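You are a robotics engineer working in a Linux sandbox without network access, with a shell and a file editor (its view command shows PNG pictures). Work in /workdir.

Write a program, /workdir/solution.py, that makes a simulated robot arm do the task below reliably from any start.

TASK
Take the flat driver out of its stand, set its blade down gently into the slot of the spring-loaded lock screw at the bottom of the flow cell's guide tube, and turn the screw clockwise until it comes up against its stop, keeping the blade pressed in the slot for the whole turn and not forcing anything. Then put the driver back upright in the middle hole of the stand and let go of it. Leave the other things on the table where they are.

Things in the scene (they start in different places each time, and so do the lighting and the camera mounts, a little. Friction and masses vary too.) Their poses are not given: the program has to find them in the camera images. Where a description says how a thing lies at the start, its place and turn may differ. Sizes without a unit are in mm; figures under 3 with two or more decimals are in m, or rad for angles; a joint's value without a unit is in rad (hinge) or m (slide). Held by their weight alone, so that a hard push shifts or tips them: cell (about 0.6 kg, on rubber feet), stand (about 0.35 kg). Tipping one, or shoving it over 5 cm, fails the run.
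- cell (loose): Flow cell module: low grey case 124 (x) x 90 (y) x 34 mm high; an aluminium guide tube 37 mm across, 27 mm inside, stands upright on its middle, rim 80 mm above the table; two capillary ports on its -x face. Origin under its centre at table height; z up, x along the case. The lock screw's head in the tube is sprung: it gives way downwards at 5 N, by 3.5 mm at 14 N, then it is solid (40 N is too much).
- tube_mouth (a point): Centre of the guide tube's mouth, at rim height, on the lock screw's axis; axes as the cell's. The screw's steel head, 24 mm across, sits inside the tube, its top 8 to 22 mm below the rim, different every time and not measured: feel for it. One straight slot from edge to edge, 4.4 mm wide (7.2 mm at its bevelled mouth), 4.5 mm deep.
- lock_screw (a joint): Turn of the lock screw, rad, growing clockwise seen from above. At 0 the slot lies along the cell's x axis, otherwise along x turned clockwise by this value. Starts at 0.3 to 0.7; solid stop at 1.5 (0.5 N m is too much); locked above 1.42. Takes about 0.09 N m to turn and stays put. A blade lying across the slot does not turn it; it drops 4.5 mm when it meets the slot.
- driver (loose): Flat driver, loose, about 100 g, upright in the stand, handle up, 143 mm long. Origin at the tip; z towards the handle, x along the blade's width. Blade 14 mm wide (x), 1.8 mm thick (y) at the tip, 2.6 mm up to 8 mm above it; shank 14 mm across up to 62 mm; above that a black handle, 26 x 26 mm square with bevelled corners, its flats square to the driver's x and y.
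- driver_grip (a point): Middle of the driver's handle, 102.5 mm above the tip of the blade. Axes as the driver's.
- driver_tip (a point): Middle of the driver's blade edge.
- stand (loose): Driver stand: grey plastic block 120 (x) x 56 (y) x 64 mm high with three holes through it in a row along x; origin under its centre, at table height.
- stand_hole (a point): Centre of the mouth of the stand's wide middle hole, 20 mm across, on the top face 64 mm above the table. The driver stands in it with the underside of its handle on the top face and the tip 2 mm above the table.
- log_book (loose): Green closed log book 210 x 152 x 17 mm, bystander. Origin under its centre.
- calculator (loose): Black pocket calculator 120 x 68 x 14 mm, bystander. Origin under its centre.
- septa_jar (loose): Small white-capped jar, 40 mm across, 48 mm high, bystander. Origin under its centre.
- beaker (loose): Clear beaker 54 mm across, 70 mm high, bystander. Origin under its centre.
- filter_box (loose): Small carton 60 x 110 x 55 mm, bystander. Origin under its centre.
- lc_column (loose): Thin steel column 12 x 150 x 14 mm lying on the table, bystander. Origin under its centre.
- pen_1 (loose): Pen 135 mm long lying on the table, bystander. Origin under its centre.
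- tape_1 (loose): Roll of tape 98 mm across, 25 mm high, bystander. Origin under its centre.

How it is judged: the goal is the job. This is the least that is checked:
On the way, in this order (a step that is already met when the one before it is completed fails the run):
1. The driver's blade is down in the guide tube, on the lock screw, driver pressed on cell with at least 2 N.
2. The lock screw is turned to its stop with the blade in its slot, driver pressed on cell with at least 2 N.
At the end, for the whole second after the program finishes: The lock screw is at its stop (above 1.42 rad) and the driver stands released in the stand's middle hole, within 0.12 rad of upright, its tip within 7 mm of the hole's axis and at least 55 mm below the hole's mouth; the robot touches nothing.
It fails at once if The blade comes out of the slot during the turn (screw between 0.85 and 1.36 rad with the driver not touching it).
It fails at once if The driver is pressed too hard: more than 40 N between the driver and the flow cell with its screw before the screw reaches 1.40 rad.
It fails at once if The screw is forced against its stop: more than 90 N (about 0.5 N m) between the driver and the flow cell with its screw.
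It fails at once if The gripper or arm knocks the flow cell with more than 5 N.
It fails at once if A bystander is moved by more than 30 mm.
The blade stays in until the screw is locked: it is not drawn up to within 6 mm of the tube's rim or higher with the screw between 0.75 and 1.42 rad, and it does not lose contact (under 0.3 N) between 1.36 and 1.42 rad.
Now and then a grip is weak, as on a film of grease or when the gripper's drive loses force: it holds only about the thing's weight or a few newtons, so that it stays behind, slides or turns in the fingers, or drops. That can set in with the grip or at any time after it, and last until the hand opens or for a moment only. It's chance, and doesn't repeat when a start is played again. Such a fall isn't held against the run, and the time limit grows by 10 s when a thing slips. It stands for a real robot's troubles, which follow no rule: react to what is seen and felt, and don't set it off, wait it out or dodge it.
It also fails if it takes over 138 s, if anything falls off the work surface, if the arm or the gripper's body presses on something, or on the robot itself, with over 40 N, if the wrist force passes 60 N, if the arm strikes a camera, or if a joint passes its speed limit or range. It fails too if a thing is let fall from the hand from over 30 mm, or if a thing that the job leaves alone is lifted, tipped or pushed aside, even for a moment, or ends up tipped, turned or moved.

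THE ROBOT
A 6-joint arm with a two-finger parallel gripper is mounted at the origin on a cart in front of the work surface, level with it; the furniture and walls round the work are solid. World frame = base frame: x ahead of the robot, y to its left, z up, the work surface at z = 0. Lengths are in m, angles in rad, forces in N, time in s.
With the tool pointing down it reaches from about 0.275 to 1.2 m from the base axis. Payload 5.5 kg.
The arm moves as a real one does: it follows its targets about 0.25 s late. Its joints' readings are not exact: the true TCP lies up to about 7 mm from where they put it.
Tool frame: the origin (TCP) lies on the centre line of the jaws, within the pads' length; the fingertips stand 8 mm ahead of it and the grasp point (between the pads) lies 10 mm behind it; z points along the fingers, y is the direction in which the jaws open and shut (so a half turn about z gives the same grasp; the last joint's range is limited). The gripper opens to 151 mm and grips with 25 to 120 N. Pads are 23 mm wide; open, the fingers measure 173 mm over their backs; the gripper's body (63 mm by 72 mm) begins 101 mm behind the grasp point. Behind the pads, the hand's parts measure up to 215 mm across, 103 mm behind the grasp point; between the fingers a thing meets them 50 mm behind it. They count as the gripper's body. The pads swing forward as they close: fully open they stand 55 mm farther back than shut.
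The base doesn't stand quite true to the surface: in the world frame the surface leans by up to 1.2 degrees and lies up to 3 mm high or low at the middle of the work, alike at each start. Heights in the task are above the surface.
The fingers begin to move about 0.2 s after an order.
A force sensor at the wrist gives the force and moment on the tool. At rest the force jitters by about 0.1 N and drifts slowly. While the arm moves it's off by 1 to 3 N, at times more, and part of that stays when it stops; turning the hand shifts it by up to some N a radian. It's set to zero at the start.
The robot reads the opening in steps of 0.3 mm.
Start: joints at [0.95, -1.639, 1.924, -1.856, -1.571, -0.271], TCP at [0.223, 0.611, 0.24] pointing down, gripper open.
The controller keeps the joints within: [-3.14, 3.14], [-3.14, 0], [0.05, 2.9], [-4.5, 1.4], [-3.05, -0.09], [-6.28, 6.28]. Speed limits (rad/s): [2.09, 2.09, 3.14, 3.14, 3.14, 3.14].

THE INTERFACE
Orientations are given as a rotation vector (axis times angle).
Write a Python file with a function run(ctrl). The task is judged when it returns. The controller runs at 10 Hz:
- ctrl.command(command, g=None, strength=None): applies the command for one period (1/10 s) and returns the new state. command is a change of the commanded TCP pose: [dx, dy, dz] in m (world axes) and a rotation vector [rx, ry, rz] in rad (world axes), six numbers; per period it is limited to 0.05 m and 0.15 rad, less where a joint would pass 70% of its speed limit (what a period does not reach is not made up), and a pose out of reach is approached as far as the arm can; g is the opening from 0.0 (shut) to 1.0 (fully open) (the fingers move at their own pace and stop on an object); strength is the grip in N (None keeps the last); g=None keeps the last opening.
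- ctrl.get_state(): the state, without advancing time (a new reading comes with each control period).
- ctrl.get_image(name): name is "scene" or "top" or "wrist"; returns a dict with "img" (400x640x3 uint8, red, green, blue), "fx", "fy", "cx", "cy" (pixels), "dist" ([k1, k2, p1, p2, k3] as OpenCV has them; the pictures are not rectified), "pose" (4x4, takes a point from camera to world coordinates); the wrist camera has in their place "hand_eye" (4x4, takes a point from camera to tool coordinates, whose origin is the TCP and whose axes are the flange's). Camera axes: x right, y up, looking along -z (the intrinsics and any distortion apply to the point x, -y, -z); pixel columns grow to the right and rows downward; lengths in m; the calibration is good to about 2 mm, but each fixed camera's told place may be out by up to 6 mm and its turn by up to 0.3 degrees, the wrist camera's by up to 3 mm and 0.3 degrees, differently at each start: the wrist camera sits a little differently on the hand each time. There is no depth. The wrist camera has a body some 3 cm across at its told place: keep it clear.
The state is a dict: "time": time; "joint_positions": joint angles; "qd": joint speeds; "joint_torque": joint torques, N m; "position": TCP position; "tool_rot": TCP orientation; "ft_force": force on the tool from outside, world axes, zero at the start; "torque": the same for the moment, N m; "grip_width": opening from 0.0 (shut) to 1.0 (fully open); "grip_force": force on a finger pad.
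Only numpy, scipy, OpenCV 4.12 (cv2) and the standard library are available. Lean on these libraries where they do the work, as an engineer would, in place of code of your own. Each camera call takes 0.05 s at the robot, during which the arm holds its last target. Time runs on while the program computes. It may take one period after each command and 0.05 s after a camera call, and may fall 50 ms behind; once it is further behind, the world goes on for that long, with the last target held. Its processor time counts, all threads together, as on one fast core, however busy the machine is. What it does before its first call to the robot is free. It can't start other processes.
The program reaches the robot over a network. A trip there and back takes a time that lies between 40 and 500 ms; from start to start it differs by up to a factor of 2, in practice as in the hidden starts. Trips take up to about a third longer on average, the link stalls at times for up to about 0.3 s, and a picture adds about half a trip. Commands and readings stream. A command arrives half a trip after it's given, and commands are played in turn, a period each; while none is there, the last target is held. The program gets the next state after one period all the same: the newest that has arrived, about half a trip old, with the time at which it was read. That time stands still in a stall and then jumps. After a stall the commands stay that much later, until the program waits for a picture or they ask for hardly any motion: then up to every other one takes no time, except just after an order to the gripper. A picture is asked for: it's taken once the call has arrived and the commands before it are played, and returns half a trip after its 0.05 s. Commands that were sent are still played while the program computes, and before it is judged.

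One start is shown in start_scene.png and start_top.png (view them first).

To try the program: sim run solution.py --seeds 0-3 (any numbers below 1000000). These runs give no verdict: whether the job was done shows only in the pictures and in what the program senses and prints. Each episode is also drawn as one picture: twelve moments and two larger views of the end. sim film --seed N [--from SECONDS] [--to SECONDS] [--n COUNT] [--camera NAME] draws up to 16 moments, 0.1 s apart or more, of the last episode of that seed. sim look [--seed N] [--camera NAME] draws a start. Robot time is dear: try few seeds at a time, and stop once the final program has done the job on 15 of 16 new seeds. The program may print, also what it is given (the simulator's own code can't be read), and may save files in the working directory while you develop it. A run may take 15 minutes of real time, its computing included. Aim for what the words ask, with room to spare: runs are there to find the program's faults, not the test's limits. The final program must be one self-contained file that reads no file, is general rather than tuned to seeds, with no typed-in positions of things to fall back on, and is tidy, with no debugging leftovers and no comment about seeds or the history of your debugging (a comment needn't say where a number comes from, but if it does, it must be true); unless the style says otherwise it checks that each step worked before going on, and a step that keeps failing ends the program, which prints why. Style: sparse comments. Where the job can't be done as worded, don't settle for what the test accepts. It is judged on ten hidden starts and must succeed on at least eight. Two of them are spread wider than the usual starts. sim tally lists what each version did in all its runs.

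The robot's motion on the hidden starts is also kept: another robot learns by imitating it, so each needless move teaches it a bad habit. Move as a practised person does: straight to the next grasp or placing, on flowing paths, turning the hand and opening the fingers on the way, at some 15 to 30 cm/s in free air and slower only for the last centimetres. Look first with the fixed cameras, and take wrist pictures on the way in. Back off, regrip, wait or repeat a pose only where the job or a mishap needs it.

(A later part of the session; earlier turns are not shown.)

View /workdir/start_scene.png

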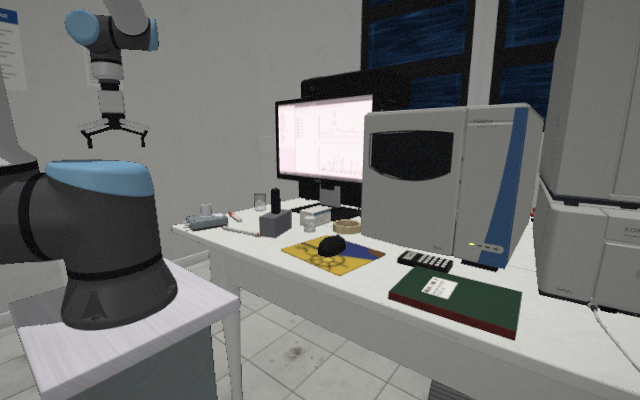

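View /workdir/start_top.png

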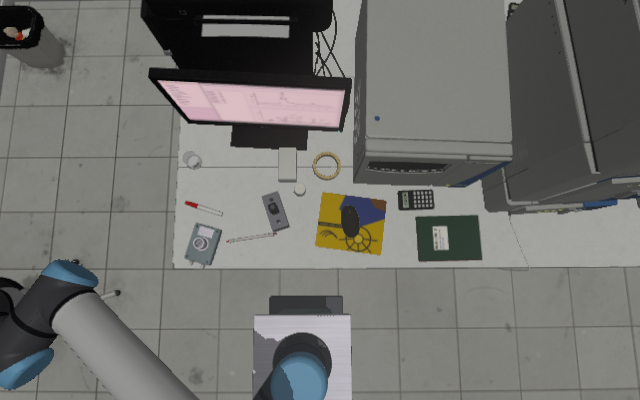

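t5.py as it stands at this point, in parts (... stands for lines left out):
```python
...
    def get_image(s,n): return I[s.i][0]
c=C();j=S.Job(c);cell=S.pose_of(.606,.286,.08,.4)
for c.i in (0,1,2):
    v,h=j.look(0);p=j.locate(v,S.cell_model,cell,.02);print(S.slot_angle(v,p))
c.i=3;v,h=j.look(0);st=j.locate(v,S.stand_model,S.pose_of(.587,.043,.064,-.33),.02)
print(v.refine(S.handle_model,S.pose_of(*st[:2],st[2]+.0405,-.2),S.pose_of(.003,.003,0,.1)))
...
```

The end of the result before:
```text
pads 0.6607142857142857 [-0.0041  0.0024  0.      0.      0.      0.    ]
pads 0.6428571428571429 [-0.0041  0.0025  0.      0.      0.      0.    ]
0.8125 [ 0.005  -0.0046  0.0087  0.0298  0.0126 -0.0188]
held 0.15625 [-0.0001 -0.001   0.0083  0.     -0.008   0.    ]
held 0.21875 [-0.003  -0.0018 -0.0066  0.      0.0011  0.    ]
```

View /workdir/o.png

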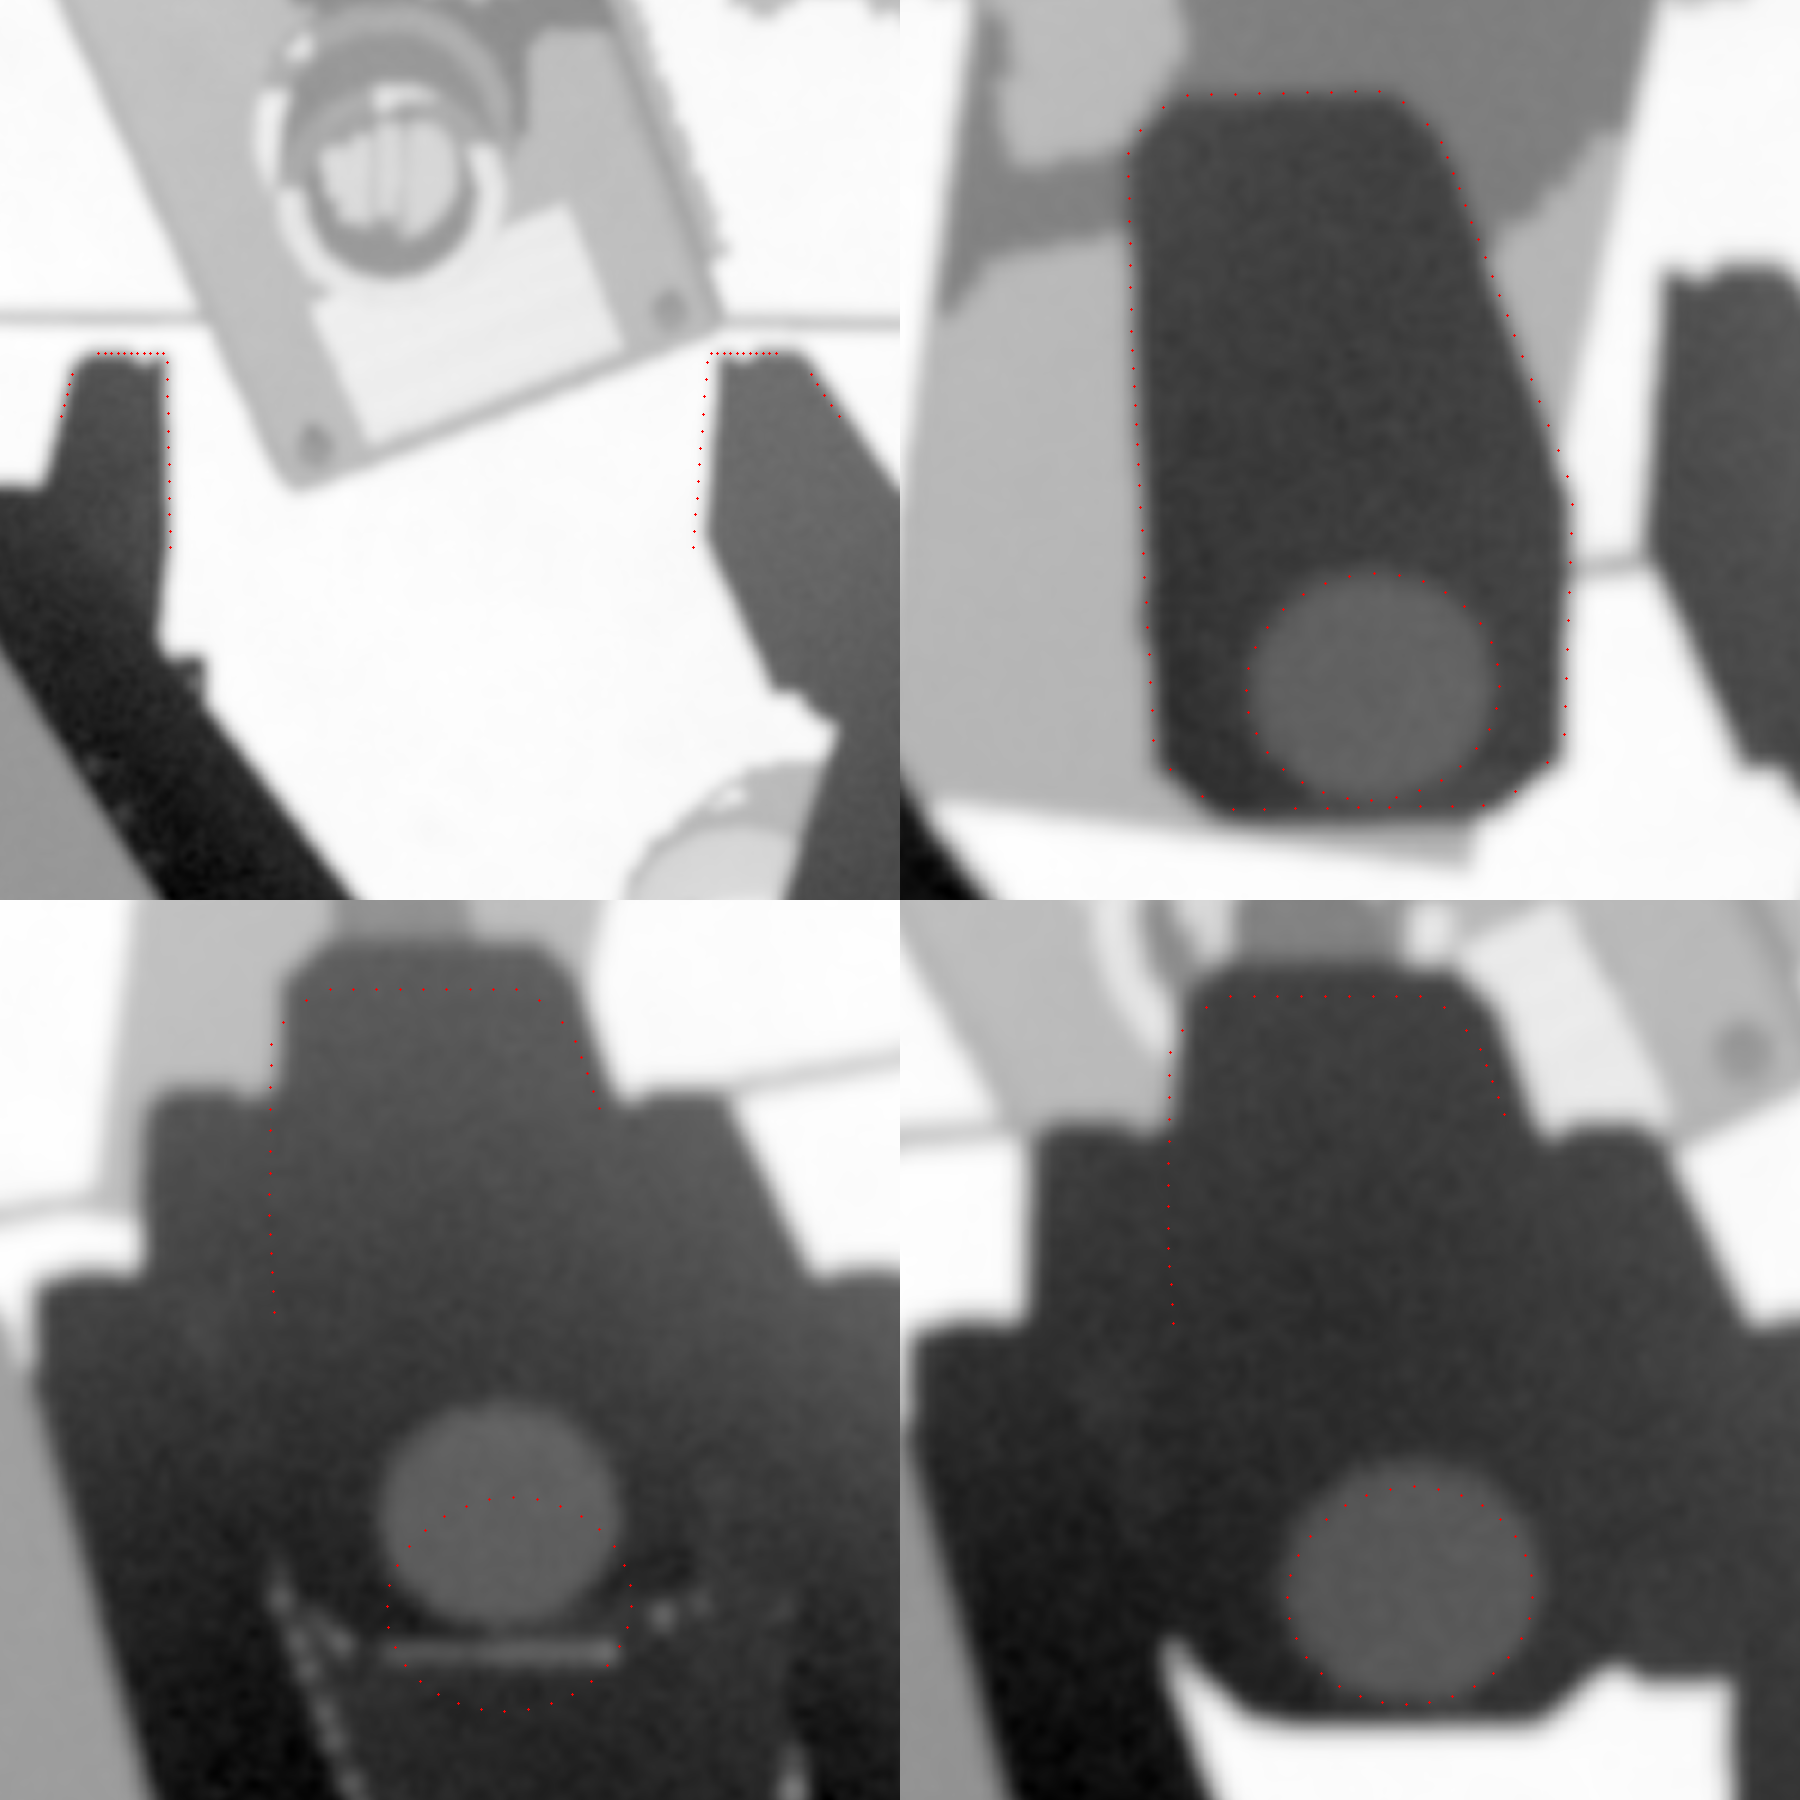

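```bash
cd /workdir; python3 - <<'E'
s=open('solution.py').read()
def rep(a,b):
    global s
    assert a in s,a
    s=s.replace(a,b)
rep('''def apply(t''','''def offset(pose, **local):
    """The pose shifted and turned in its own frame."""
    local = pose_of(**local)
    return to_pose(matrix(pose) @ matrix(local), pose[3] + local[3])


def facing(pose, yaw):
    """The pose turned about its own axis to the given yaw."""
    return offset(pose, yaw=yaw - pose[3])


def apply(t''')
rep("    facing = outside","    near = outside");rep("facing[i] != facing[i - 1]","near[i] != near[i - 1]");s=s.replace("facing[i]","near[i]")
rep("pose + pose_of(yaw=angle) for","offset(pose, yaw=angle) for")
rep("32 * MM, 40.5","33.5 * MM, 40.5");rep("circle(7.6","circle(7.8")
rep("pose_of(3 * MM, 3 * MM))","pose_of(3 * MM, 3 * MM, 2 * MM))")
rep("side * OPEN * STROKE / 2, side * (OPEN * STROKE / 2 + 10 * MM)","side * 30.6 * MM, side * 40.4 * MM")
a=s.index("    def locate(");b=s.index("    def survey")
s=s[:a]+'''    def locate(self, view, model, guess, reach, angles=(0.0,), slack=KNOWN_LEVEL):
        score, pose = view.search(model, turned(guess, angles), reach)
        found, pose = view.refine(model, pose, slack)
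        print(model.__name__, score, found, pose)
        if found < 0.25:
            raise Failure("the wrist camera does not show the cell or the stand where it should be")
        return pose

'''+s[b:]
rep("class Job:\n",'''FIRST_SIGHT = pose_of(5 * MM, 5 * MM, 4 * MM, 0.05, 0.01, 0.01)
KNOWN_LEVEL = pose_of(5 * MM, 5 * MM, 0.3 * MM, 0.05)


class Job:
''')
rep("[-0.07, 0, 0.07]).ravel())\n        self.screw","[-0.07, 0, 0.07]).ravel(), FIRST_SIGHT)\n        self.screw")
rep("24 * MM, [-0.07, 0, 0.07])","24 * MM, [-0.07, 0, 0.07], FIRST_SIGHT)")
rep("seated = pose_of(*self.stand[:2], self.stand[2] - HANDLE_FOOT, yaw)","seated = offset(facing(self.stand, yaw), z=-HANDLE_FOOT)")
rep("handle + pose_of(z=GRASP)","offset(handle, z=GRASP)")
rep("(grip + pose_of(z=45 * MM), 0.15), (grip + pose_of(z=15 * MM), 0.15)","(offset(grip, z=50 * MM), 0.15), (offset(grip, z=15 * MM), 0.15)")
a=s.index("    def hand_for(");b=s.index("def run(")
s=s[:a]+'''    def hand_for(self, mouth, tip):
        """The hand pose that puts the driver's tip at a pose given in a mouth's frame."""
        hand = matrix(mouth) @ matrix(tip) @ matrix(pose_of(z=-TIP)) @ np.linalg.inv(matrix(self.held))
        return to_pose(hand, mouth[3] + tip[3])

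    def tip_in(self, mouth, hand):
        """The driver's tip in a mouth's frame, for a hand matrix."""
        tip = np.linalg.inv(matrix(mouth)) @ hand @ matrix(self.held) @ matrix(pose_of(z=TIP))
        return to_pose(tip, self.arm.target[3] - mouth[3])

    def holding(self):
        return self.arm.width() > 15 * MM

    def carry(self, source, mouth, turn):
        """Lift the driver straight out of one mouth and bring it over another."""
        clear = self.tip_in(source, matrix(self.arm.target))
        clear[2] = 60 * MM if source is self.stand else 40 * MM
        over = self.hand_for(mouth, pose_of(z=HOVER, yaw=turn))
        return self.arm.move((self.hand_for(source, clear), 0.15), (over, TRAVEL), stop=lambda: not self.holding())

    def see_held(self, view):
        _, held = view.search(held_handle_model, [self.held], 4 * MM, 1.0)
        found, held = view.refine(held_handle_model, held, pose_of(2 * MM, 1 * MM, 1 * MM, 0, 0.015))
        print("held", found, held)
        self.held = held

    def screw_in(self):
        arm = self.arm
        base = np.pi + wrap(self.cell[3], np.pi) - self.cell[3]
        self.carry(self.stand, self.cell, base - self.screw)
        view, hand_view = self.look()
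        self.see_held(hand_view)
        self.cell = cell = self.locate(view, cell_model, self.cell, 10 * MM)
        arm.tare()
        tip = pose_of(z=-4 * MM, yaw=base - self.screw)
        arm.move((self.hand_for(cell, tip + pose_of(z=14 * MM)), 0.08), (self.hand_for(cell, tip), 0.04))
        R = matrix(cell)[:3, :3]
        def log(tag):
            now = self.tip_in(cell, arm.measured()); w = arm.wrench()
            print(tag, "%.2f" % arm.state["time"], (now[:3] * 1e3).round(2), (tip[:3] * 1e3).round(2), "%.3f %.3f" % (base - tip[3] - BACKLASH, base - now[3] - BACKLASH), (w[:3] @ R).round(1), (w[3:] @ R).round(3), "%.1f" % (arm.width() * 1e3))
        while arm.wrench(2)[2] < 3 and tip[2] > -34 * MM:
            tip[2] -= 0.5 * MM
            arm.step(self.hand_for(cell, tip)); log("D")
        for i in range(300):
            w = arm.wrench(2)
            now = self.tip_in(cell, arm.measured())
            seat = now[2] + np.clip((w[2] - 5) / 2570, 0, 3.5 * MM)
            tip[2] += 0.3 * (seat - 2.3 * MM - tip[2])
            tip[:2] += 0.004 * MM * (w[:3] @ R)[:2]
            angle = base - tip[3] - BACKLASH
            if i > 10:
                tip[3] -= 0.025 if angle < 1.3 else 0.004
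            arm.step(self.hand_for(cell, tip)); log("T")
            if arm.wrench()[5] > STOP_TORQUE or angle > 1.7:
                break
        for i in range(8):
            arm.step(); log("H")
        tip[3] += 0.1
        arm.move((self.hand_for(cell, tip), 0.1))
        view, hand_view = self.look(); log("B")
        self.see_held(hand_view)
        self.cell = self.locate(view, cell_model, self.cell, 3 * MM)

    def put_back(self):
        arm = self.arm
        turn = arm.target[3] - self.stand[3]
        self.carry(self.cell, self.stand, turn)
        view, hand_view = self.look()
        self.see_held(hand_view)
        self.stand = self.locate(view, empty_stand_model, self.stand, 6 * MM)
        arm.tare()
        def at(z):
            return self.hand_for(self.stand, pose_of(z=z, yaw=turn))
        seat = TIP - HANDLE_FOOT
        z = seat + 5 * MM
        arm.move((at(10 * MM), 0.08), (at(-6 * MM), 0.04), (at(seat + 15 * MM), 0.1), (at(z), 0.03))
        while arm.wrench(2)[2] < 2.5 and z > seat - 8 * MM:
            z -= 0.4 * MM
            arm.step(at(z))
        print("seat", self.tip_in(self.stand, arm.measured())[2] - seat, arm.wrench())
        arm.set_fingers(OPEN)
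        arm.move((offset(arm.target, z=0.085), 0.2))
        self.look()


'''+s[b:]
open('solution.py','w').write(s)
E
sed -i 's/,cell,.02);print/,cell,.02,slack=S.FIRST_SIGHT);print/' t5.py; python3 t5.py; bash go.sh 1
```

```text
pads 0.8928571428571429 [-0.0032  0.002   0.0011  0.      0.      0.    ]
cell_model 0.61167973 0.7887323943661971 [0.6062 0.2852 0.0817 0.3976 0.0028 0.0219]
0.41999999999999993
pads 0.9464285714285714 [-0.0034  0.002   0.0014  0.      0.      0.    ]
cell_model 0.4925094 0.6617647058823529 [ 0.6062  0.2862  0.0834  0.4011 -0.0052  0.011 ]
0.3
pads 0.9642857142857143 [-0.0035  0.002   0.001   0.      0.      0.    ]
cell_model 0.62885845 0.7417840375586855 [0.6059 0.2862 0.0835 0.4064 0.0003 0.0176]
0.41999999999999993
pads 0.9107142857142857 [-0.0034  0.002   0.0015  0.      0.      0.    ]
stand_model 0.7130071 0.8913043478260869 [ 0.5834  0.049   0.0641 -0.3283  0.      0.    ]
(np.float64(0.7321428571428571), array([ 0.5842,  0.0481,  0.1046, -0.1722,  0.    ,  0.    ]))
held 0.6875 [ 0.0017 -0.0006 -0.0003  0.     -0.0067  0.    ]
held 0.5 [ 0.0045 -0.001   0.0074  0.      0.0058  0.    ]
empty_stand_model 0.4853094 0.6209677419354839 [ 0.5835  0.0487  0.059  -0.3326  0.      0.    ]
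held 0.6875 [ 0.001  -0.0008 -0.0019  0.     -0.0089  0.    ]
cell_model 0.35319462 0.4 [0.6064 0.2867 0.0824 0.3965 0.     0.    ]
held 0.671875 [ 0.0017 -0.0006 -0.0002  0.     -0.0038  0.    ]
cell_model 0.364859 0.43137254901960786 [0.6055 0.287  0.0856 0.3932 0.     0.    ]
held 0.71875 [ 0.001  -0.0008 -0.0019  0.     -0.0105  0.    ]
empty_stand_model 0.49051043 0.6129032258064516 [ 0.5835  0.0487  0.0595 -0.3318  0.      0.    ]
seed 1: stopped at 38.13 s: the force at the wrist passed 60 N (38.13 s, 0.71 s of it while the program computed)
  peaks (forces smoothed over 0.04 s; joint_speed as a share of its limit): {'wrist_N': 64.41, 'joint_speed': 0.43}
  printed:
    top 0.5718406 [0.6    0.296  0.08   0.4291 0.     0.    ] 0.873323 [0.576  0.056  0.064  2.7925 0.     0.    ]
    pads 0.8571428571428571 [-0.0034  0.002   0.0017  0.      0.      0.    ]
    cell_model 0.4682756 0.7735849056603774 [0.6083 0.2839 0.0807 0.3977 0.0051 0.0239]
    screw 0.41999999999999993
    pads 0.8928571428571429 [-0.0033  0.002   0.0015  0.      0.      0.    ]
    stand_model 0.6956385 0.8061224489795918 [ 0.583   0.0482  0.0657  2.8125 -0.0007 -0.016 ]
    handle 0.7653201 0.8839285714285714 [ 0.5837  0.0471  0.1062  2.9933  0.0022 -0.0159] [ 0.0009 -0.0005  0.      0.2008  0.0032  0.0001]
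    held 0.796875 [-0.0026 -0.0008  0.001   0.     -0.0032  0.    ]
    cell_model 0.44552916 0.47058823529411764 [0.6058 0.2867 0.086  0.3951 0.0051 0.0239]
    D 12.80 [ 0.46 -0.58  5.19] [ 0.   0.  -4.5] 0.245 0.245 [-0.3 -0.1 -0.1] [-0.065  0.064 -0.01 ] 25.4
    D 12.88 [ 0.18 -0.3   2.32] [ 0.  0. -5.] 0.245 0.245 [ 0.2 -0.2 -0.3] [-0.067  0.062 -0.003] 25.4
    D 12.97 [ 0.03 -0.13  0.03] [ 0.   0.  -5.5] 0.245 0.245 [0.2 0.  0. ] [-0.07   0.062 -0.009] 25.4
    D 13.08 [-0.08 -0.05 -2.11] [ 0.  0. -6.] 0.245 0.245 [ 0.   0.2 -0.2] [-0.066  0.059 -0.003] 25.4
    D 13.20 [-0.09 -0.02 -3.36] [ 0.   0.  -6.5] 0.245 0.245 [-0.3 -0.2  0.2] [-0.066  0.051 -0.003] 25.4
    D 13.29 [-0.1  -0.   -4.07] [ 0.  0. -7.] 0.245 0.245 [0.2 0.1 0.1] [-0.069  0.057 -0.014] 25.4
    D 13.39 [-0.1   0.02 -4.7 ] [ 0.   0.  -7.5] 0.245 0.245 [ 0.   0.1 -0.1] [-0.068  0.057 -0.005] 25.4
    D 13.49 [-0.1   0.02 -5.28] [ 0.  0. -8.] 0.245 0.245 [-0.1 -0.   0.2] [-0.061  0.054 -0.005] 25.4
    D 13.51 [-0.11  0.02 -5.37] [ 0.   0.  -8.5] 0.245 0.245 [0.1 0.1 0.4] [-0.075  0.062 -0.005] 25.4
    D 13.61 [-0.12  0.02 -5.91] [ 0.  0. -9.] 0.245 0.245 [ 0.1 -0.3  0. ] [-0.07   0.059 -0.012] 25.4
    D 13.78 [-0.09  0.03 -6.78] [ 0.   0.  -9.5] 0.245 0.245 [ 0.1 -0.1 -0.1] [-0.067  0.052 -0.005] 25.4
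    D 13.90 [-0.1   0.01 -7.37] [  0.   0. -10.] 0.245 0.245 [ 0.3  0.1 -0.3] [-0.07   0.05  -0.011] 25.4
    D 14.00 [-0.11  0.03 -7.87] [  0.    0.  -10.5] 0.245 0.245 [ 0.1 -0.  -0.2] [-0.067  0.056 -0.015] 25.4
    D 14.08 [-0.08  0.02 -8.27] [  0.   0. -11.] 0.245 0.245 [ 0.3  0.1 -0.1] [-0.068  0.052 -0.012] 25.4
    D 14.18 [-0.09  0.01 -8.78] [  0.    0.  -11.5] 0.245 0.245 [ 0.5 -0.2  0.2] [-0.066  0.053 -0.011] 25.4
    D 14.29 [-0.09 -0.   -9.31] [  0.   0. -12.] 0.245 0.245 [0.2 0.3 0.1] [-0.072  0.053 -0.009] 25.4
    D 14.38 [-0.1  0.  -9.8] [  0.    0.  -12.5] 0.245 0.245 [-0.2  0.1 -0. ] [-0.073  0.053 -0.012] 25.4
    D 14.47 [ -0.09   0.02 -10.2 ] [  0.   0. -13.] 0.245 0.245 [-0.1  0.5 -0.5] [-0.064  0.057 -0.016] 25.4
    D 14.54 [ -0.13  -0.   -10.59] [  0.    0.  -13.5] 0.245 0.245 [ 0.   0.3 -0.2] [-0.075  0.059 -0.008] 25.4
    D 14.62 [ -0.1    0.03 -10.99] [  0.   0. -14.] 0.245 0.245 [ 0.1  0.3 -0.3] [-0.077  0.059 -0.012] 25.4
    D 14.75 [ -0.1    0.02 -11.63] [  0.    0.  -14.5] 0.245 0.245 [ 0.2 -0.1 -0.3] [-0.078  0.06  -0.008] 25.4
    D 14.87 [ -0.13   0.01 -12.22] [  0.   0. -15.] 0.245 0.245 [-0.1  0.1 -0.1] [-0.083  0.039 -0.009] 25.4
    D 14.93 [ -0.11   0.02 -12.55] [  0.    0.  -15.5] 0.245 0.245 [-0.1  0.4 -0.1] [-0.068  0.05  -0.017] 25.4
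    D 15.03 [ -0.1    0.01 -13.04] [  0.   0. -16.] 0.245 0.245 [-0.1 -0.2 -0.1] [-0.078  0.059 -0.009] 25.4
    D 15.18 [ -0.11   0.01 -13.8 ] [  0.    0.  -16.5] 0.245 0.245 [-0.3 -0.2 -0.3] [-0.077  0.056 -0.005] 25.4
    D 15.29 [ -0.11   0.03 -14.33] [  0.   0. -17.] 0.245 0.245 [-0.2  0.1 -0.4] [-0.074  0.048 -0.002] 25.4
    D 15.39 [ -0.12   0.02 -14.84] [  0.    0.  -17.5] 0.245 0.245 [-0.1 -0.3 -0.1] [-0.078  0.048 -0.005] 25.4
    D 15.49 [ -0.09   0.02 -15.32] [  0.   0. -18.] 0.245 0.245 [-0.1 -0.3 -0.2] [-0.061  0.053 -0.005] 25.4
    D 15.53 [ -0.1    0.02 -15.54] [  0.    0.  -18.5] 0.245 0.245 [-0.1 -0.1 -0.3] [-0.081  0.051 -0.01 ] 25.4
    D 15.67 [ -0.1    0.02 -16.19] [  0.   0. -19.] 0.245 0.245 [-0.4 -0.1 -0.6] [-0.071  0.047 -0.004] 25.4
    D 15.78 [ -0.12   0.01 -16.76] [  0.    0.  -19.5] 0.245 0.245 [-0.2 -0.  -0.8] [-0.07   0.056 -0.003] 25.4
    D 15.88 [ -0.11   0.03 -17.27] [  0.   0. -20.] 0.245 0.245 [-0.5  0.  -0.4] [-0.067  0.057 -0.007] 25.4
    D 15.97 [ -0.08   0.01 -17.68] [  0.    0.  -20.5] 0.245 0.245 [-0.5 -0.1 -0.3] [-0.076  0.059 -0.008] 25.4
    D 16.07 [ -0.11   0.04 -18.2 ] [  0.   0. -21.] 0.245 0.245 [-0.8 -0.2 -0.4] [-0.068  0.063  0.01 ] 25.4
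    D 16.20 [ -0.12   0.03 -18.84] [  0.    0.  -21.5] 0.245 0.245 [-0.8  0.1 -0.1] [-0.067  0.054 -0.002] 25.4
    D 16.27 [ -0.1    0.04 -19.15] [  0.   0. -22.] 0.245 0.245 [-0.5  0.3 -0.2] [-0.073  0.066 -0.004] 25.4
    D 16.36 [ -0.11   0.02 -19.62] [  0.    0.  -22.5] 0.245 0.245 [-0.5 -0.  -0.2] [-0.074  0.058  0.002] 25.4
    D 16.49 [ -0.1    0.03 -20.28] [  0.   0. -23.] 0.245 0.245 [-0.6 -0.  -0.1] [-0.069  0.058 -0.008] 25.4
    D 16.56 [ -0.1    0.04 -20.64] [  0.    0.  -23.5] 0.245 0.245 [-0.4 -0.1 -0.4] [-0.071  0.059  0.003] 25.4
    D 16.68 [ -0.09   0.04 -21.24] [  0.   0. -24.] 0.245 0.245 [-0.4  0.   0.2] [-0.065  0.057  0.003] 25.4
    D 16.80 [ -0.1    0.02 -21.82] [  0.    0.  -24.5] 0.245 0.245 [-0.5 -0.   0. ] [-0.068  0.059 -0.   ] 25.4
    D 16.88 [ -0.1    0.01 -22.24] [  0.   0. -25.] 0.245 0.245 [-0.4 -0.1  0. ] [-0.074  0.063  0.001] 25.4
    D 17.00 [ -0.13   0.03 -22.86] [  0.    0.  -25.5] 0.245 0.245 [-0.4  0.   0.2] [-0.072  0.063  0.005] 25.4
    D 17.08 [ -0.11   0.04 -23.24] [  0.   0. -26.] 0.245 0.245 [-0.5 -0.1 -0. ] [-0.076  0.058 -0.006] 25.4
    D 17.18 [ -0.11   0.01 -23.73] [  0.    0.  -26.5] 0.245 0.245 [-0.4  0.3  0.6] [-0.054  0.091 -0.014] 25.4
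    D 17.29 [  0.14  -0.04 -24.05] [  0.   0. -27.] 0.245 0.245 [-0.3 -0.   3.2] [-0.063  0.086 -0.005] 25.4
    D 17.40 [  0.22  -0.08 -24.48] [  0.    0.  -27.5] 0.245 0.245 [-0.3 -0.1  3. ] [-0.069  0.09   0.001] 25.4
    T 17.49 [  0.22  -0.05 -24.95] [ -0.    -0.   -27.29] 0.245 0.245 [-0.1 -0.1  3.1] [-0.066  0.091 -0.006] 25.4
    T 17.56 [  0.21  -0.04 -25.3 ] [ -0.    -0.   -27.27] 0.245 0.245 [-0.2  0.2  3. ] [-0.073  0.092 -0.01 ] 25.4
    T 17.66 [  0.22  -0.05 -25.79] [ -0.    -0.   -27.37] 0.245 0.245 [-0.4  0.2  2.9] [-0.07   0.09  -0.007] 25.4
    T 17.71 [  0.21  -0.07 -26.05] [ -0.    -0.   -27.59] 0.245 0.245 [0.  0.3 2.8] [-0.062  0.083 -0.01 ] 25.4
    T 17.85 [  0.2   -0.05 -26.69] [ -0.     0.   -27.82] 0.245 0.245 [0.2 0.3 3.2] [-0.052  0.089 -0.006] 25.4
    T 17.91 [  0.2   -0.03 -26.84] [ -0.     0.   -28.17] 0.245 0.245 [0.1 0.3 3.2] [-0.059  0.085 -0.022] 25.4
    T 18.07 [  0.21  -0.04 -27.01] [ -0.     0.   -28.46] 0.245 0.245 [0.  0.4 3.3] [-0.056  0.093 -0.007] 25.4
    T 18.18 [  0.21  -0.05 -27.12] [ -0.     0.   -28.71] 0.245 0.245 [-0.1  0.3  3.4] [-0.06   0.087 -0.004] 25.4
    T 18.28 [  0.23  -0.06 -27.28] [ -0.     0.01 -28.93] 0.245 0.245 [-0.1  0.2  3.5] [-0.066  0.093 -0.01 ] 25.4
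    T 18.39 [  0.21  -0.05 -27.52] [ -0.     0.01 -29.12] 0.245 0.245 [-0.  -0.   3.2] [-0.055  0.093 -0.004] 25.4
    T 18.50 [  0.21  -0.06 -27.82] [ -0.     0.01 -29.33] 0.245 0.245 [-0.4  0.2  3.5] [-0.066  0.09  -0.006] 25.4
    T 18.59 [  0.22  -0.07 -28.04] [ -0.01   0.01 -29.57] 0.270 0.245 [-0.3  0.2  3.1] [-0.068  0.1    0.   ] 25.4
    T 18.69 [  0.22  -0.05 -28.29] [ -0.01   0.01 -29.8 ] 0.295 0.245 [-0.1 -0.2  3.2] [-0.065  0.087 -0.009] 25.4
    T 18.80 [  0.19  -0.04 -28.58] [ -0.01   0.01 -30.04] 0.320 0.245 [-0.2 -0.1  3.1] [-0.075  0.084 -0.001] 25.4
    T 18.87 [  0.19  -0.04 -28.72] [ -0.01   0.01 -30.29] 0.345 0.245 [-0.2 -0.2  3.4] [-0.071  0.093 -0.007] 25.4
    T 18.94 [  0.21  -0.05 -28.87] [ -0.01   0.01 -30.51] 0.370 0.247 [-0.3 -0.5  3.2] [-0.08   0.091 -0.001] 25.4
    T 19.07 [  0.19  -0.04 -29.17] [ -0.01   0.01 -30.71] 0.395 0.262 [-0.6 -0.7  2.9] [-0.1    0.097  0.   ] 25.4
    T 19.18 [  0.22  -0.06 -29.39] [ -0.01   0.   -30.94] 0.420 0.281 [-0.9 -0.5  3.2] [-0.09   0.103 -0.008] 25.4
    T 19.27 [  0.2   -0.05 -29.61] [ -0.01   0.   -31.16] 0.445 0.301 [ 0.2 -0.7  2.8] [-0.074  0.083  0.004] 25.4
    T 19.33 [  0.19  -0.05 -29.78] [ -0.02  -0.   -31.39] 0.470 0.316 [-0.1 -0.4  3.1] [-0.049  0.072 -0.001] 25.4
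    T 19.48 [  0.24  -0.06 -30.08] [ -0.02  -0.   -31.59] 0.495 0.351 [-0.2 -0.4  2.9] [0.007 0.041 0.005] 25.4
    T 19.59 [  0.23  -0.05 -30.34] [ -0.02  -0.01 -31.83] 0.520 0.379 [-0.4 -0.4  3. ] [-0.023  0.061  0.005] 25.4
    T 19.68 [  0.19  -0.05 -30.58] [ -0.02  -0.01 -32.07] 0.545 0.402 [-1.2 -0.1  3.2] [-0.071  0.078  0.029] 25.4
    T 19.76 [  0.19  -0.05 -30.74] [ -0.02  -0.01 -32.31] 0.570 0.421 [-0.2 -0.7  3.1] [-0.089  0.101  0.035] 25.4
    T 19.90 [  0.21  -0.06 -31.01] [ -0.02  -0.01 -32.53] 0.595 0.455 [-0.3 -0.3  2.8] [-0.131  0.121  0.065] 25.4
    T 19.98 [  0.18  -0.07 -31.23] [ -0.02  -0.01 -32.77] 0.620 0.476 [-0.9 -0.2  3.1] [-0.145  0.137  0.072] 25.4
    T 20.07 [  0.21  -0.08 -31.4 ] [ -0.03  -0.01 -32.99] 0.645 0.498 [-1.  -0.2  3. ] [-0.161  0.142  0.098] 25.4
    T 20.16 [  0.19  -0.04 -31.62] [ -0.03  -0.01 -33.21] 0.670 0.519 [-0.3  0.2  3.3] [-0.145  0.136  0.087] 25.4
    T 20.28 [  0.19  -0.06 -31.91] [ -0.03  -0.01 -33.42] 0.695 0.550 [-0.4 -0.1  2.8] [-0.127  0.126  0.095] 25.4
    T 20.35 [  0.19  -0.06 -32.05] [ -0.03  -0.01 -33.66] 0.720 0.567 [ 0.  -0.3  2.6] [-0.118  0.119  0.097] 25.4
    T 20.48 [  0.21  -0.07 -32.36] [ -0.03  -0.01 -33.86] 0.745 0.600 [ 0.1 -0.6  2.4] [-0.099  0.102  0.1  ] 25.4
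    T 20.57 [  0.18  -0.09 -32.58] [ -0.03  -0.02 -34.1 ] 0.770 0.623 [-0.3 -0.9  3.1] [-0.088  0.101  0.09 ] 25.4
    T 20.70 [  0.2   -0.06 -32.84] [ -0.03  -0.02 -34.34] 0.795 0.654 [ 0.2 -0.7  3.9] [-0.074  0.09   0.102] 25.4
    T 20.77 [  0.19  -0.05 -33.02] [ -0.03  -0.02 -34.58] 0.820 0.673 [-0.3 -0.3  3.3] [-0.074  0.089  0.1  ] 25.4
    T 20.88 [  0.19  -0.07 -33.23] [ -0.04  -0.02 -34.8 ] 0.845 0.698 [-1.  -0.9  2.6] [-0.077  0.073  0.096] 25.4
    T 21.00 [  0.18  -0.07 -33.51] [ -0.04  -0.03 -35.02] 0.870 0.729 [0.2 0.1 3.1] [-0.06   0.061  0.087] 25.4
    T 21.10 [  0.19  -0.05 -33.75] [ -0.04  -0.03 -35.25] 0.895 0.754 [ 0.1 -0.6  3. ] [-0.065  0.059  0.091] 25.4
    T 21.12 [  0.2   -0.06 -33.76] [ -0.04  -0.03 -35.49] 0.920 0.758 [ 0.  -0.3  2.9] [-0.055  0.052  0.102] 25.4
    T 21.21 [  0.21  -0.08 -33.96] [ -0.04  -0.03 -35.66] 0.945 0.781 [ 0.  -0.4  2.6] [-0.057  0.039  0.087] 25.4
    T 21.38 [  0.19  -0.06 -34.38] [ -0.04  -0.03 -35.84] 0.970 0.823 [-0.5 -0.7  3. ] [-0.049  0.028  0.095] 25.4
    T 21.50 [  0.2   -0.07 -34.65] [ -0.04  -0.04 -36.1 ] 0.995 0.854 [-0.3 -0.   2.9] [-0.045  0.021  0.093] 25.4
    T 21.58 [  0.22  -0.07 -34.83] [ -0.04  -0.04 -36.35] 1.020 0.875 [ 0.1 -0.4  3.2] [-0.037  0.002  0.085] 25.4
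    T 21.66 [  0.2   -0.08 -35.01] [ -0.04  -0.04 -36.59] 1.045 0.894 [ 0.2 -0.1  3.4] [-0.037 -0.004  0.099] 25.4
    T 21.78 [  0.19  -0.08 -35.27] [ -0.04  -0.04 -36.8 ] 1.070 0.925 [ 0.6 -0.3  3.1] [-0.03  -0.014  0.086] 25.4
    T 21.88 [  0.21  -0.06 -35.45] [ -0.04  -0.04 -37.03] 1.095 0.948 [ 0.2 -0.6  3.4] [-0.029 -0.019  0.097] 25.4
    T 21.95 [  0.21  -0.06 -35.62] [ -0.04  -0.04 -37.25] 1.120 0.967 [ 0.1 -0.3  2.7] [-0.035 -0.03   0.1  ] 25.4
    T 22.08 [  0.34  -0.15 -35.73] [ -0.04  -0.04 -37.45] 1.145 1.000 [-0.5 -0.6  6.1] [-0.105  0.492  0.087] 24.0
    T 22.20 [  0.36  -0.14 -35.97] [ -0.04  -0.05 -37.63] 1.170 1.029 [-1.  -0.5  6.8] [-0.088  0.535  0.092] 24.0
    T 22.27 [  0.39  -0.16 -36.1 ] [ -0.04  -0.05 -37.65] 1.195 1.048 [-0.5 -1.   7.2] [-0.074  0.54   0.093] 24.0
    T 22.34 [  0.4   -0.15 -36.25] [ -0.04  -0.05 -37.65] 1.220 1.064 [-1.2 -0.4  7.4] [-0.08   0.507  0.083] 24.0
    T 22.49 [  0.44  -0.17 -36.52] [ -0.05  -0.05 -37.65] 1.245 1.102 [-1.4 -0.8  8.2] [-0.077  0.571  0.089] 24.0
    T 22.60 [  0.48  -0.18 -36.72] [ -0.05  -0.06 -37.68] 1.270 1.129 [-1.   0.2  8.6] [-0.064  0.627  0.089] 24.0
    T 22.69 [  0.48  -0.2  -36.84] [ -0.06  -0.06 -37.69] 1.295 1.152 [-1.1 -0.9  8.8] [-0.055  0.654  0.085] 24.0
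    T 22.79 [  0.52  -0.19 -36.93] [ -0.06  -0.06 -37.69] 1.320 1.177 [-1.2 -0.3  8.6] [-0.042  0.669  0.087] 24.0
    T 22.88 [  0.53  -0.2  -36.93] [ -0.07  -0.06 -37.72] 1.324 1.200 [-0.9 -0.1  8.7] [-0.038  0.669  0.084] 24.0
    T 22.97 [  0.53  -0.18 -36.97] [ -0.07  -0.06 -37.75] 1.328 1.221 [-0.8 -0.   9.1] [-0.027  0.653  0.091] 24.0
    T 23.01 [  0.51  -0.21 -37.01] [ -0.07  -0.06 -37.75] 1.332 1.231 [-1.  -0.1  9.2] [-0.029  0.649  0.096] 24.0
    T 23.16 [  0.52  -0.19 -37.01] [ -0.08  -0.06 -37.74] 1.336 1.269 [-1.1 -0.6  8.6] [-0.021  0.62   0.092] 24.0
    T 23.29 [  0.54  -0.18 -37.01] [ -0.08  -0.06 -37.76] 1.340 1.297 [-0.9 -0.4  9.1] [0.004 0.6   0.083] 24.0
    T 23.40 [  0.54  -0.2  -37.04] [ -0.09  -0.07 -37.78] 1.344 1.312 [-1.2 -0.6  8.8] [0.003 0.58  0.091] 24.0
    T 23.49 [  0.55  -0.18 -37.06] [ -0.09  -0.07 -37.79] 1.348 1.320 [-1.1 -0.7  8.5] [0.012 0.569 0.077] 24.0
    T 23.59 [  0.56  -0.21 -37.06] [ -0.09  -0.07 -37.83] 1.352 1.327 [-1.  -0.1  8.9] [0.016 0.556 0.089] 24.0
    T 23.66 [  0.57  -0.2  -37.03] [ -0.1   -0.07 -37.86] 1.356 1.330 [-1.1 -0.3  8.8] [0.014 0.548 0.09 ] 24.0
    T 23.76 [  0.56  -0.19 -37.05] [ -0.1   -0.07 -37.85] 1.360 1.335 [-0.8 -0.3  8.8] [0.024 0.535 0.082] 24.0
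    T 23.89 [  0.55  -0.2  -37.06] [ -0.11  -0.07 -37.86] 1.364 1.341 [-0.7 -0.4  8.8] [0.042 0.531 0.086] 24.0
    T 23.99 [  0.58  -0.2  -37.05] [ -0.11  -0.07 -37.87] 1.368 1.345 [-0.4  0.1  8.7] [0.045 0.513 0.084] 24.0
    T 24.05 [  0.58  -0.21 -37.07] [ -0.11  -0.08 -37.88] 1.372 1.347 [-0.9 -0.1  8.7] [0.045 0.51  0.088] 24.0
    T 24.19 [  0.59  -0.22 -37.09] [ -0.11  -0.08 -37.9 ] 1.376 1.353 [-1.  -0.2  9.1] [0.065 0.503 0.084] 24.0
    T 24.29 [  0.58  -0.2  -37.12] [ -0.12  -0.08 -37.89] 1.380 1.357 [-0.8 -0.2  9. ] [0.074 0.484 0.096] 24.0
    T 24.38 [  0.57  -0.2  -37.12] [ -0.12  -0.08 -37.88] 1.384 1.361 [-1.  -0.   8.7] [0.089 0.486 0.086] 24.0
    T 24.49 [  0.56  -0.19 -37.14] [ -0.13  -0.08 -37.89] 1.388 1.365 [-0.6 -0.   8.7] [0.094 0.47  0.096] 24.0
    T 24.58 [  0.58  -0.18 -37.14] [ -0.13  -0.08 -37.93] 1.392 1.369 [-0.8  0.   8.7] [0.092 0.474 0.094] 24.0
    T 24.64 [  0.57  -0.21 -37.15] [ -0.13  -0.08 -37.95] 1.396 1.371 [-0.8 -0.   8.6] [0.098 0.468 0.088] 24.0
    T 24.80 [  0.6   -0.21 -37.13] [ -0.14  -0.08 -37.98] 1.400 1.377 [-0.8  0.1  8.7] [0.096 0.451 0.091] 24.0
    T 24.90 [  0.57  -0.18 -37.14] [ -0.14  -0.08 -37.98] 1.404 1.381 [-0.7 -0.1  8.7] [0.097 0.458 0.09 ] 24.0
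    T 24.99 [  0.56  -0.21 -37.15] [ -0.14  -0.08 -37.99] 1.408 1.385 [-0.5 -0.2  8.7] [0.099 0.441 0.097] 24.0
    T 25.04 [  0.56  -0.2  -37.18] [ -0.14  -0.08 -37.99] 1.412 1.387 [-0.7 -0.2  9.1] [0.101 0.437 0.092] 24.0
    T 25.11 [  0.55  -0.19 -37.19] [ -0.15  -0.08 -37.99] 1.416 1.390 [-0.5 -0.2  9.1] [0.101 0.442 0.087] 24.0
    T 25.28 [  0.56  -0.21 -37.22] [ -0.15  -0.08 -37.96] 1.420 1.397 [-0.4 -0.   9.3] [0.106 0.434 0.089] 24.0
    T 25.38 [  0.56  -0.22 -37.24] [ -0.15  -0.08 -37.94] 1.424 1.401 [-0.7  0.2  9.1] [0.1   0.436 0.091] 24.0
    T 25.50 [  0.57  -0.19 -37.23] [ -0.15  -0.08 -37.93] 1.428 1.405 [-0.7 -0.1  8.9] [0.106 0.434 0.086] 24.0
    T 25.57 [  0.56  -0.21 -37.22] [ -0.16  -0.08 -37.94] 1.432 1.408 [-0.7  0.   9.2] [0.105 0.426 0.083] 24.0
    T 25.70 [  0.58  -0.19 -37.21] [ -0.16  -0.08 -37.94] 1.436 1.413 [-0.3 -0.2  9. ] [0.11  0.402 0.084] 24.0
    T 25.79 [  0.58  -0.21 -37.22] [ -0.16  -0.08 -37.94] 1.440 1.417 [-0.5 -0.   8.8] [0.103 0.401 0.088] 24.0
    T 25.88 [  0.58  -0.21 -37.2 ] [ -0.16  -0.08 -37.96] 1.444 1.420 [-0.2  0.1  9.1] [0.105 0.389 0.096] 24.0
    T 25.97 [  0.56  -0.21 -37.2 ] [ -0.16  -0.08 -37.96] 1.448 1.424 [-0.3  0.1  9.1] [0.11  0.379 0.08 ] 24.0
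    T 26.06 [  0.56  -0.21 -37.18] [ -0.16  -0.08 -37.94] 1.452 1.428 [ 0.  -0.5  8.9] [0.102 0.373 0.081] 24.0
    T 26.18 [  0.57  -0.21 -37.17] [ -0.17  -0.08 -37.94] 1.456 1.432 [-0.5 -0.1  8.7] [0.103 0.361 0.085] 24.0
    T 26.29 [  0.59  -0.21 -37.17] [ -0.17  -0.08 -37.95] 1.460 1.437 [-0.4 -0.2  8.7] [0.1   0.356 0.089] 24.0
    T 26.39 [  0.57  -0.23 -37.19] [ -0.17  -0.08 -37.97] 1.464 1.441 [-0.6 -0.2  8.6] [0.096 0.357 0.088] 24.0
    T 26.48 [  0.56  -0.2  -37.21] [ -0.17  -0.08 -37.99] 1.468 1.445 [-0.5 -0.2  8.7] [0.101 0.345 0.077] 24.0
    T 26.59 [  0.58  -0.19 -37.17] [ -0.17  -0.08 -38.02] 1.472 1.449 [-0.6 -0.   8.5] [0.103 0.338 0.079] 24.0
    T 26.70 [  0.58  -0.23 -37.16] [ -0.17  -0.08 -38.04] 1.476 1.453 [-0.7 -0.2  8.9] [0.102 0.341 0.091] 24.0
    T 26.77 [  0.58  -0.22 -37.18] [ -0.18  -0.08 -38.03] 1.480 1.456 [-0.7 -0.4  9.1] [0.104 0.334 0.086] 24.0
    T 26.80 [  0.58  -0.2  -37.17] [ -0.18  -0.09 -38.  ] 1.484 1.457 [-0.9 -0.5  9.1] [0.109 0.328 0.093] 24.0
    T 26.98 [  0.55  -0.2  -37.23] [ -0.18  -0.09 -37.96] 1.488 1.465 [-0.7 -0.2  9. ] [0.098 0.331 0.091] 24.0
    T 27.10 [  0.56  -0.21 -37.24] [ -0.19  -0.09 -37.96] 1.492 1.469 [-0.7 -0.4  8.9] [0.105 0.333 0.087] 24.0
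    T 27.19 [  0.59  -0.21 -37.24] [ -0.19  -0.09 -37.97] 1.496 1.472 [-0.6 -0.4  8.9] [0.11  0.325 0.088] 24.0
    T 27.27 [  0.58  -0.21 -37.25] [ -0.19  -0.09 -37.98] 1.500 1.475 [-0.4 -0.4  8.9] [0.102 0.332 0.084] 24.0
    T 27.35 [  0.59  -0.21 -37.23] [ -0.19  -0.09 -38.  ] 1.504 1.478 [-0.7 -0.4  9.1] [0.106 0.322 0.091] 24.0
    T 27.43 [  0.59  -0.22 -37.22] [ -0.2   -0.1  -37.99] 1.508 1.481 [-0.5 -0.2  8.9] [0.106 0.32  0.086] 24.0
    T 27.60 [  0.59  -0.2  -37.18] [ -0.2   -0.1  -37.98] 1.512 1.488 [-0.5 -0.3  8.8] [0.105 0.297 0.093] 24.0
    T 27.70 [  0.59  -0.21 -37.17] [ -0.2   -0.1  -37.99] 1.516 1.492 [-0.6 -0.4  8.9] [0.103 0.284 0.091] 24.0
    T 27.77 [  0.58  -0.22 -37.19] [ -0.2   -0.1  -37.99] 1.520 1.495 [-0.7 -0.2  9.1] [0.104 0.285 0.091] 24.0
    T 27.90 [  0.58  -0.22 -37.2 ] [ -0.21  -0.1  -37.97] 1.524 1.500 [-0.5 -0.2  8.8] [0.109 0.276 0.083] 24.0
    T 27.99 [  0.59  -0.23 -37.2 ] [ -0.21  -0.1  -37.97] 1.528 1.503 [-0.3 -0.   8.9] [0.106 0.268 0.09 ] 24.0
    T 28.07 [  0.58  -0.24 -37.21] [ -0.21  -0.1  -37.98] 1.532 1.507 [-0.2 -0.3  9. ] [0.112 0.261 0.09 ] 24.0
    T 28.19 [  0.58  -0.22 -37.19] [ -0.21  -0.1  -37.98] 1.536 1.511 [-0.2 -0.1  8.9] [0.107 0.253 0.088] 24.0
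    T 28.30 [  0.6   -0.22 -37.18] [ -0.21  -0.1  -37.97] 1.540 1.516 [-0.1 -0.4  8.8] [0.103 0.245 0.083] 24.0
    T 28.35 [  0.59  -0.23 -37.18] [ -0.21  -0.1  -37.98] 1.544 1.518 [-0.  -0.5  8.8] [0.111 0.242 0.09 ] 24.0
    T 28.49 [  0.56  -0.24 -37.19] [ -0.21  -0.1  -37.99] 1.548 1.523 [-0.1 -0.7  9.1] [0.112 0.23  0.095] 24.0
    T 28.56 [  0.59  -0.22 -37.19] [ -0.21  -0.11 -37.97] 1.552 1.526 [-0.3 -0.7  8.9] [0.103 0.232 0.094] 24.0
    T 28.68 [  0.57  -0.24 -37.19] [ -0.21  -0.11 -37.96] 1.556 1.531 [-0.3 -0.2  8.7] [0.102 0.218 0.097] 24.0
    T 28.76 [  0.59  -0.24 -37.19] [ -0.21  -0.11 -37.98] 1.560 1.534 [-0.3 -0.4  8.8] [0.099 0.224 0.084] 24.0
    T 28.88 [  0.56  -0.24 -37.2 ] [ -0.22  -0.11 -38.  ] 1.564 1.539 [-0.3 -0.3  8.9] [0.102 0.211 0.089] 24.0
    T 29.00 [  0.59  -0.24 -37.18] [ -0.22  -0.11 -38.  ] 1.568 1.544 [ 0.1 -0.2  8.8] [0.107 0.219 0.094] 24.0
    T 29.08 [  0.58  -0.23 -37.17] [ -0.22  -0.12 -37.99] 1.572 1.547 [-0.  -0.3  8.7] [0.104 0.206 0.094] 24.0
    T 29.18 [  0.59  -0.25 -37.17] [ -0.22  -0.12 -38.  ] 1.576 1.551 [-0.1  0.1  8.8] [0.113 0.207 0.084] 24.0
    T 29.29 [  0.58  -0.24 -37.18] [ -0.22  -0.12 -38.  ] 1.580 1.555 [-0.3 -0.1  8.7] [0.108 0.202 0.086] 24.0
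    T 29.39 [  0.58  -0.25 -37.19] [ -0.22  -0.12 -38.01] 1.584 1.559 [-0.1  0.   8.9] [0.111 0.205 0.093] 24.0
    T 29.47 [  0.56  -0.25 -37.21] [ -0.22  -0.12 -38.01] 1.588 1.562 [-0.2  0.   8.8] [0.11  0.194 0.088] 24.0
    T 29.58 [  0.59  -0.24 -37.19] [ -0.22  -0.12 -38.01] 1.592 1.567 [ 0.  -0.3  8.9] [0.118 0.193 0.09 ] 24.0
    T 29.67 [  0.58  -0.23 -37.19] [ -0.22  -0.12 -38.01] 1.596 1.570 [ 0.2 -0.2  9. ] [0.112 0.199 0.088] 24.0
    T 29.77 [  0.6   -0.23 -37.19] [ -0.22  -0.12 -37.99] 1.600 1.574 [-0.5 -0.1  8.9] [0.119 0.198 0.088] 24.0
    T 29.87 [  0.57  -0.23 -37.21] [ -0.22  -0.12 -37.98] 1.604 1.578 [-0.2 -0.2  9.2] [0.11  0.213 0.093] 24.0
    T 29.98 [  0.57  -0.24 -37.21] [ -0.22  -0.12 -37.96] 1.608 1.583 [-0.3 -0.2  8.8] [0.106 0.246 0.1  ] 24.0
    T 30.10 [  0.58  -0.24 -37.21] [ -0.22  -0.12 -37.96] 1.612 1.588 [-0.7 -0.   9.1] [0.115 0.266 0.116] 24.0
    T 30.19 [  0.55  -0.24 -37.23] [ -0.22  -0.12 -37.96] 1.616 1.591 [-0.9 -0.   9. ] [0.107 0.277 0.128] 24.0
    T 30.23 [  0.58  -0.23 -37.2 ] [ -0.23  -0.12 -37.97] 1.620 1.593 [-0.6  0.   9. ] [0.118 0.284 0.116] 24.0
    T 30.32 [  0.56  -0.23 -37.2 ] [ -0.23  -0.12 -37.96] 1.624 1.597 [-0.5  0.1  8.9] [0.114 0.297 0.129] 24.0
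    T 30.49 [  0.53  -0.24 -37.21] [ -0.23  -0.12 -37.97] 1.628 1.603 [-0.1  0.1  8.6] [0.112 0.308 0.136] 24.0
    T 30.58 [  0.55  -0.25 -37.17] [ -0.23  -0.12 -37.99] 1.632 1.607 [-0.2  0.1  9.1] [0.111 0.316 0.137] 24.0
    T 30.61 [  0.52  -0.23 -37.2 ] [ -0.23  -0.12 -37.98] 1.636 1.608 [-0.3  0.3  9.2] [0.117 0.326 0.138] 24.0
    T 30.80 [  0.51  -0.24 -37.22] [ -0.23  -0.12 -37.95] 1.640 1.616 [-0.5  0.   9.2] [0.111 0.348 0.136] 24.0
    T 30.88 [  0.51  -0.25 -37.21] [ -0.24  -0.12 -37.94] 1.644 1.619 [-0.4  0.1  9.2] [0.111 0.346 0.145] 24.0
    T 30.99 [  0.5   -0.26 -37.2 ] [ -0.24  -0.12 -37.92] 1.648 1.623 [-0.4 -0.4  8.9] [0.109 0.355 0.153] 24.0
    T 31.08 [  0.5   -0.25 -37.21] [ -0.24  -0.12 -37.92] 1.652 1.627 [-0.4 -0.1  8.8] [0.112 0.376 0.155] 24.0
    T 31.18 [  0.51  -0.25 -37.2 ] [ -0.24  -0.12 -37.95] 1.656 1.631 [-0.5  0.   8.9] [0.1   0.384 0.163] 24.0
    T 31.27 [  0.49  -0.24 -37.2 ] [ -0.24  -0.12 -37.97] 1.660 1.635 [-0.7 -0.4  9.2] [0.097 0.397 0.174] 24.0
    T 31.37 [  0.49  -0.24 -37.2 ] [ -0.25  -0.12 -37.95] 1.664 1.638 [-0.8 -0.   9.2] [0.095 0.402 0.176] 24.0
    T 31.48 [  0.49  -0.24 -37.18] [ -0.25  -0.12 -37.92] 1.668 1.643 [-0.8 -0.1  9.1] [0.089 0.407 0.186] 24.0
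    H 31.60 [  0.47  -0.25 -37.19] [ -0.25  -0.12 -37.92] 1.668 1.648 [-1.2 -0.3  8.9] [0.085 0.419 0.18 ] 24.0
    H 31.63 [  0.5   -0.24 -37.16] [ -0.25  -0.12 -37.92] 1.668 1.649 [-0.9 -0.2  9. ] [0.085 0.427 0.189] 24.0
    H 31.73 [  0.46  -0.23 -37.19] [ -0.25  -0.12 -37.92] 1.668 1.653 [-1.5 -0.1  9.3] [0.087 0.434 0.195] 24.0
    H 31.85 [  0.46  -0.24 -37.21] [ -0.25  -0.12 -37.92] 1.668 1.658 [-1.4  0.   9.2] [0.075 0.451 0.21 ] 24.0
    H 31.98 [  0.44  -0.22 -37.22] [ -0.25  -0.12 -37.92] 1.668 1.663 [-1.2  0.1  8.9] [0.095 0.466 0.206] 24.0
    H 32.08 [  0.43  -0.25 -37.21] [ -0.25  -0.12 -37.92] 1.668 1.665 [-1.2 -0.   8.7] [0.101 0.471 0.219] 24.0
    H 32.18 [  0.46  -0.22 -37.18] [ -0.25  -0.12 -37.92] 1.668 1.667 [-1.2  0.   9. ] [0.105 0.467 0.213] 24.0
    H 32.27 [  0.44  -0.25 -37.18] [ -0.25  -0.12 -37.92] 1.668 1.667 [-1.3 -0.1  9.1] [0.103 0.474 0.21 ] 24.0
    B 33.73 [  0.55  -0.27 -37.13] [ -0.25  -0.12 -37.92] 1.568 1.569 [-0.4 -0.4  8.9] [0.016 0.096 0.093] 24.0
    held 0.265625 [-0.0061 -0.0021  0.0011  0.      0.0051  0.    ]
    cell_model 0.42879587 0.5539906103286385 [0.6065 0.2855 0.0825 0.4027 0.0051 0.0239]
    held 0.5 [-0.0081 -0.0011  0.0101  0.      0.1059  0.    ]
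    empty_stand_model 0.61563724 0.8296296296296296 [ 0.5833  0.0489  0.0662  2.8103 -0.0007 -0.016 ]
seed 1 drawn, picture: /workdir/pics/film_5_1.png
1 run
```

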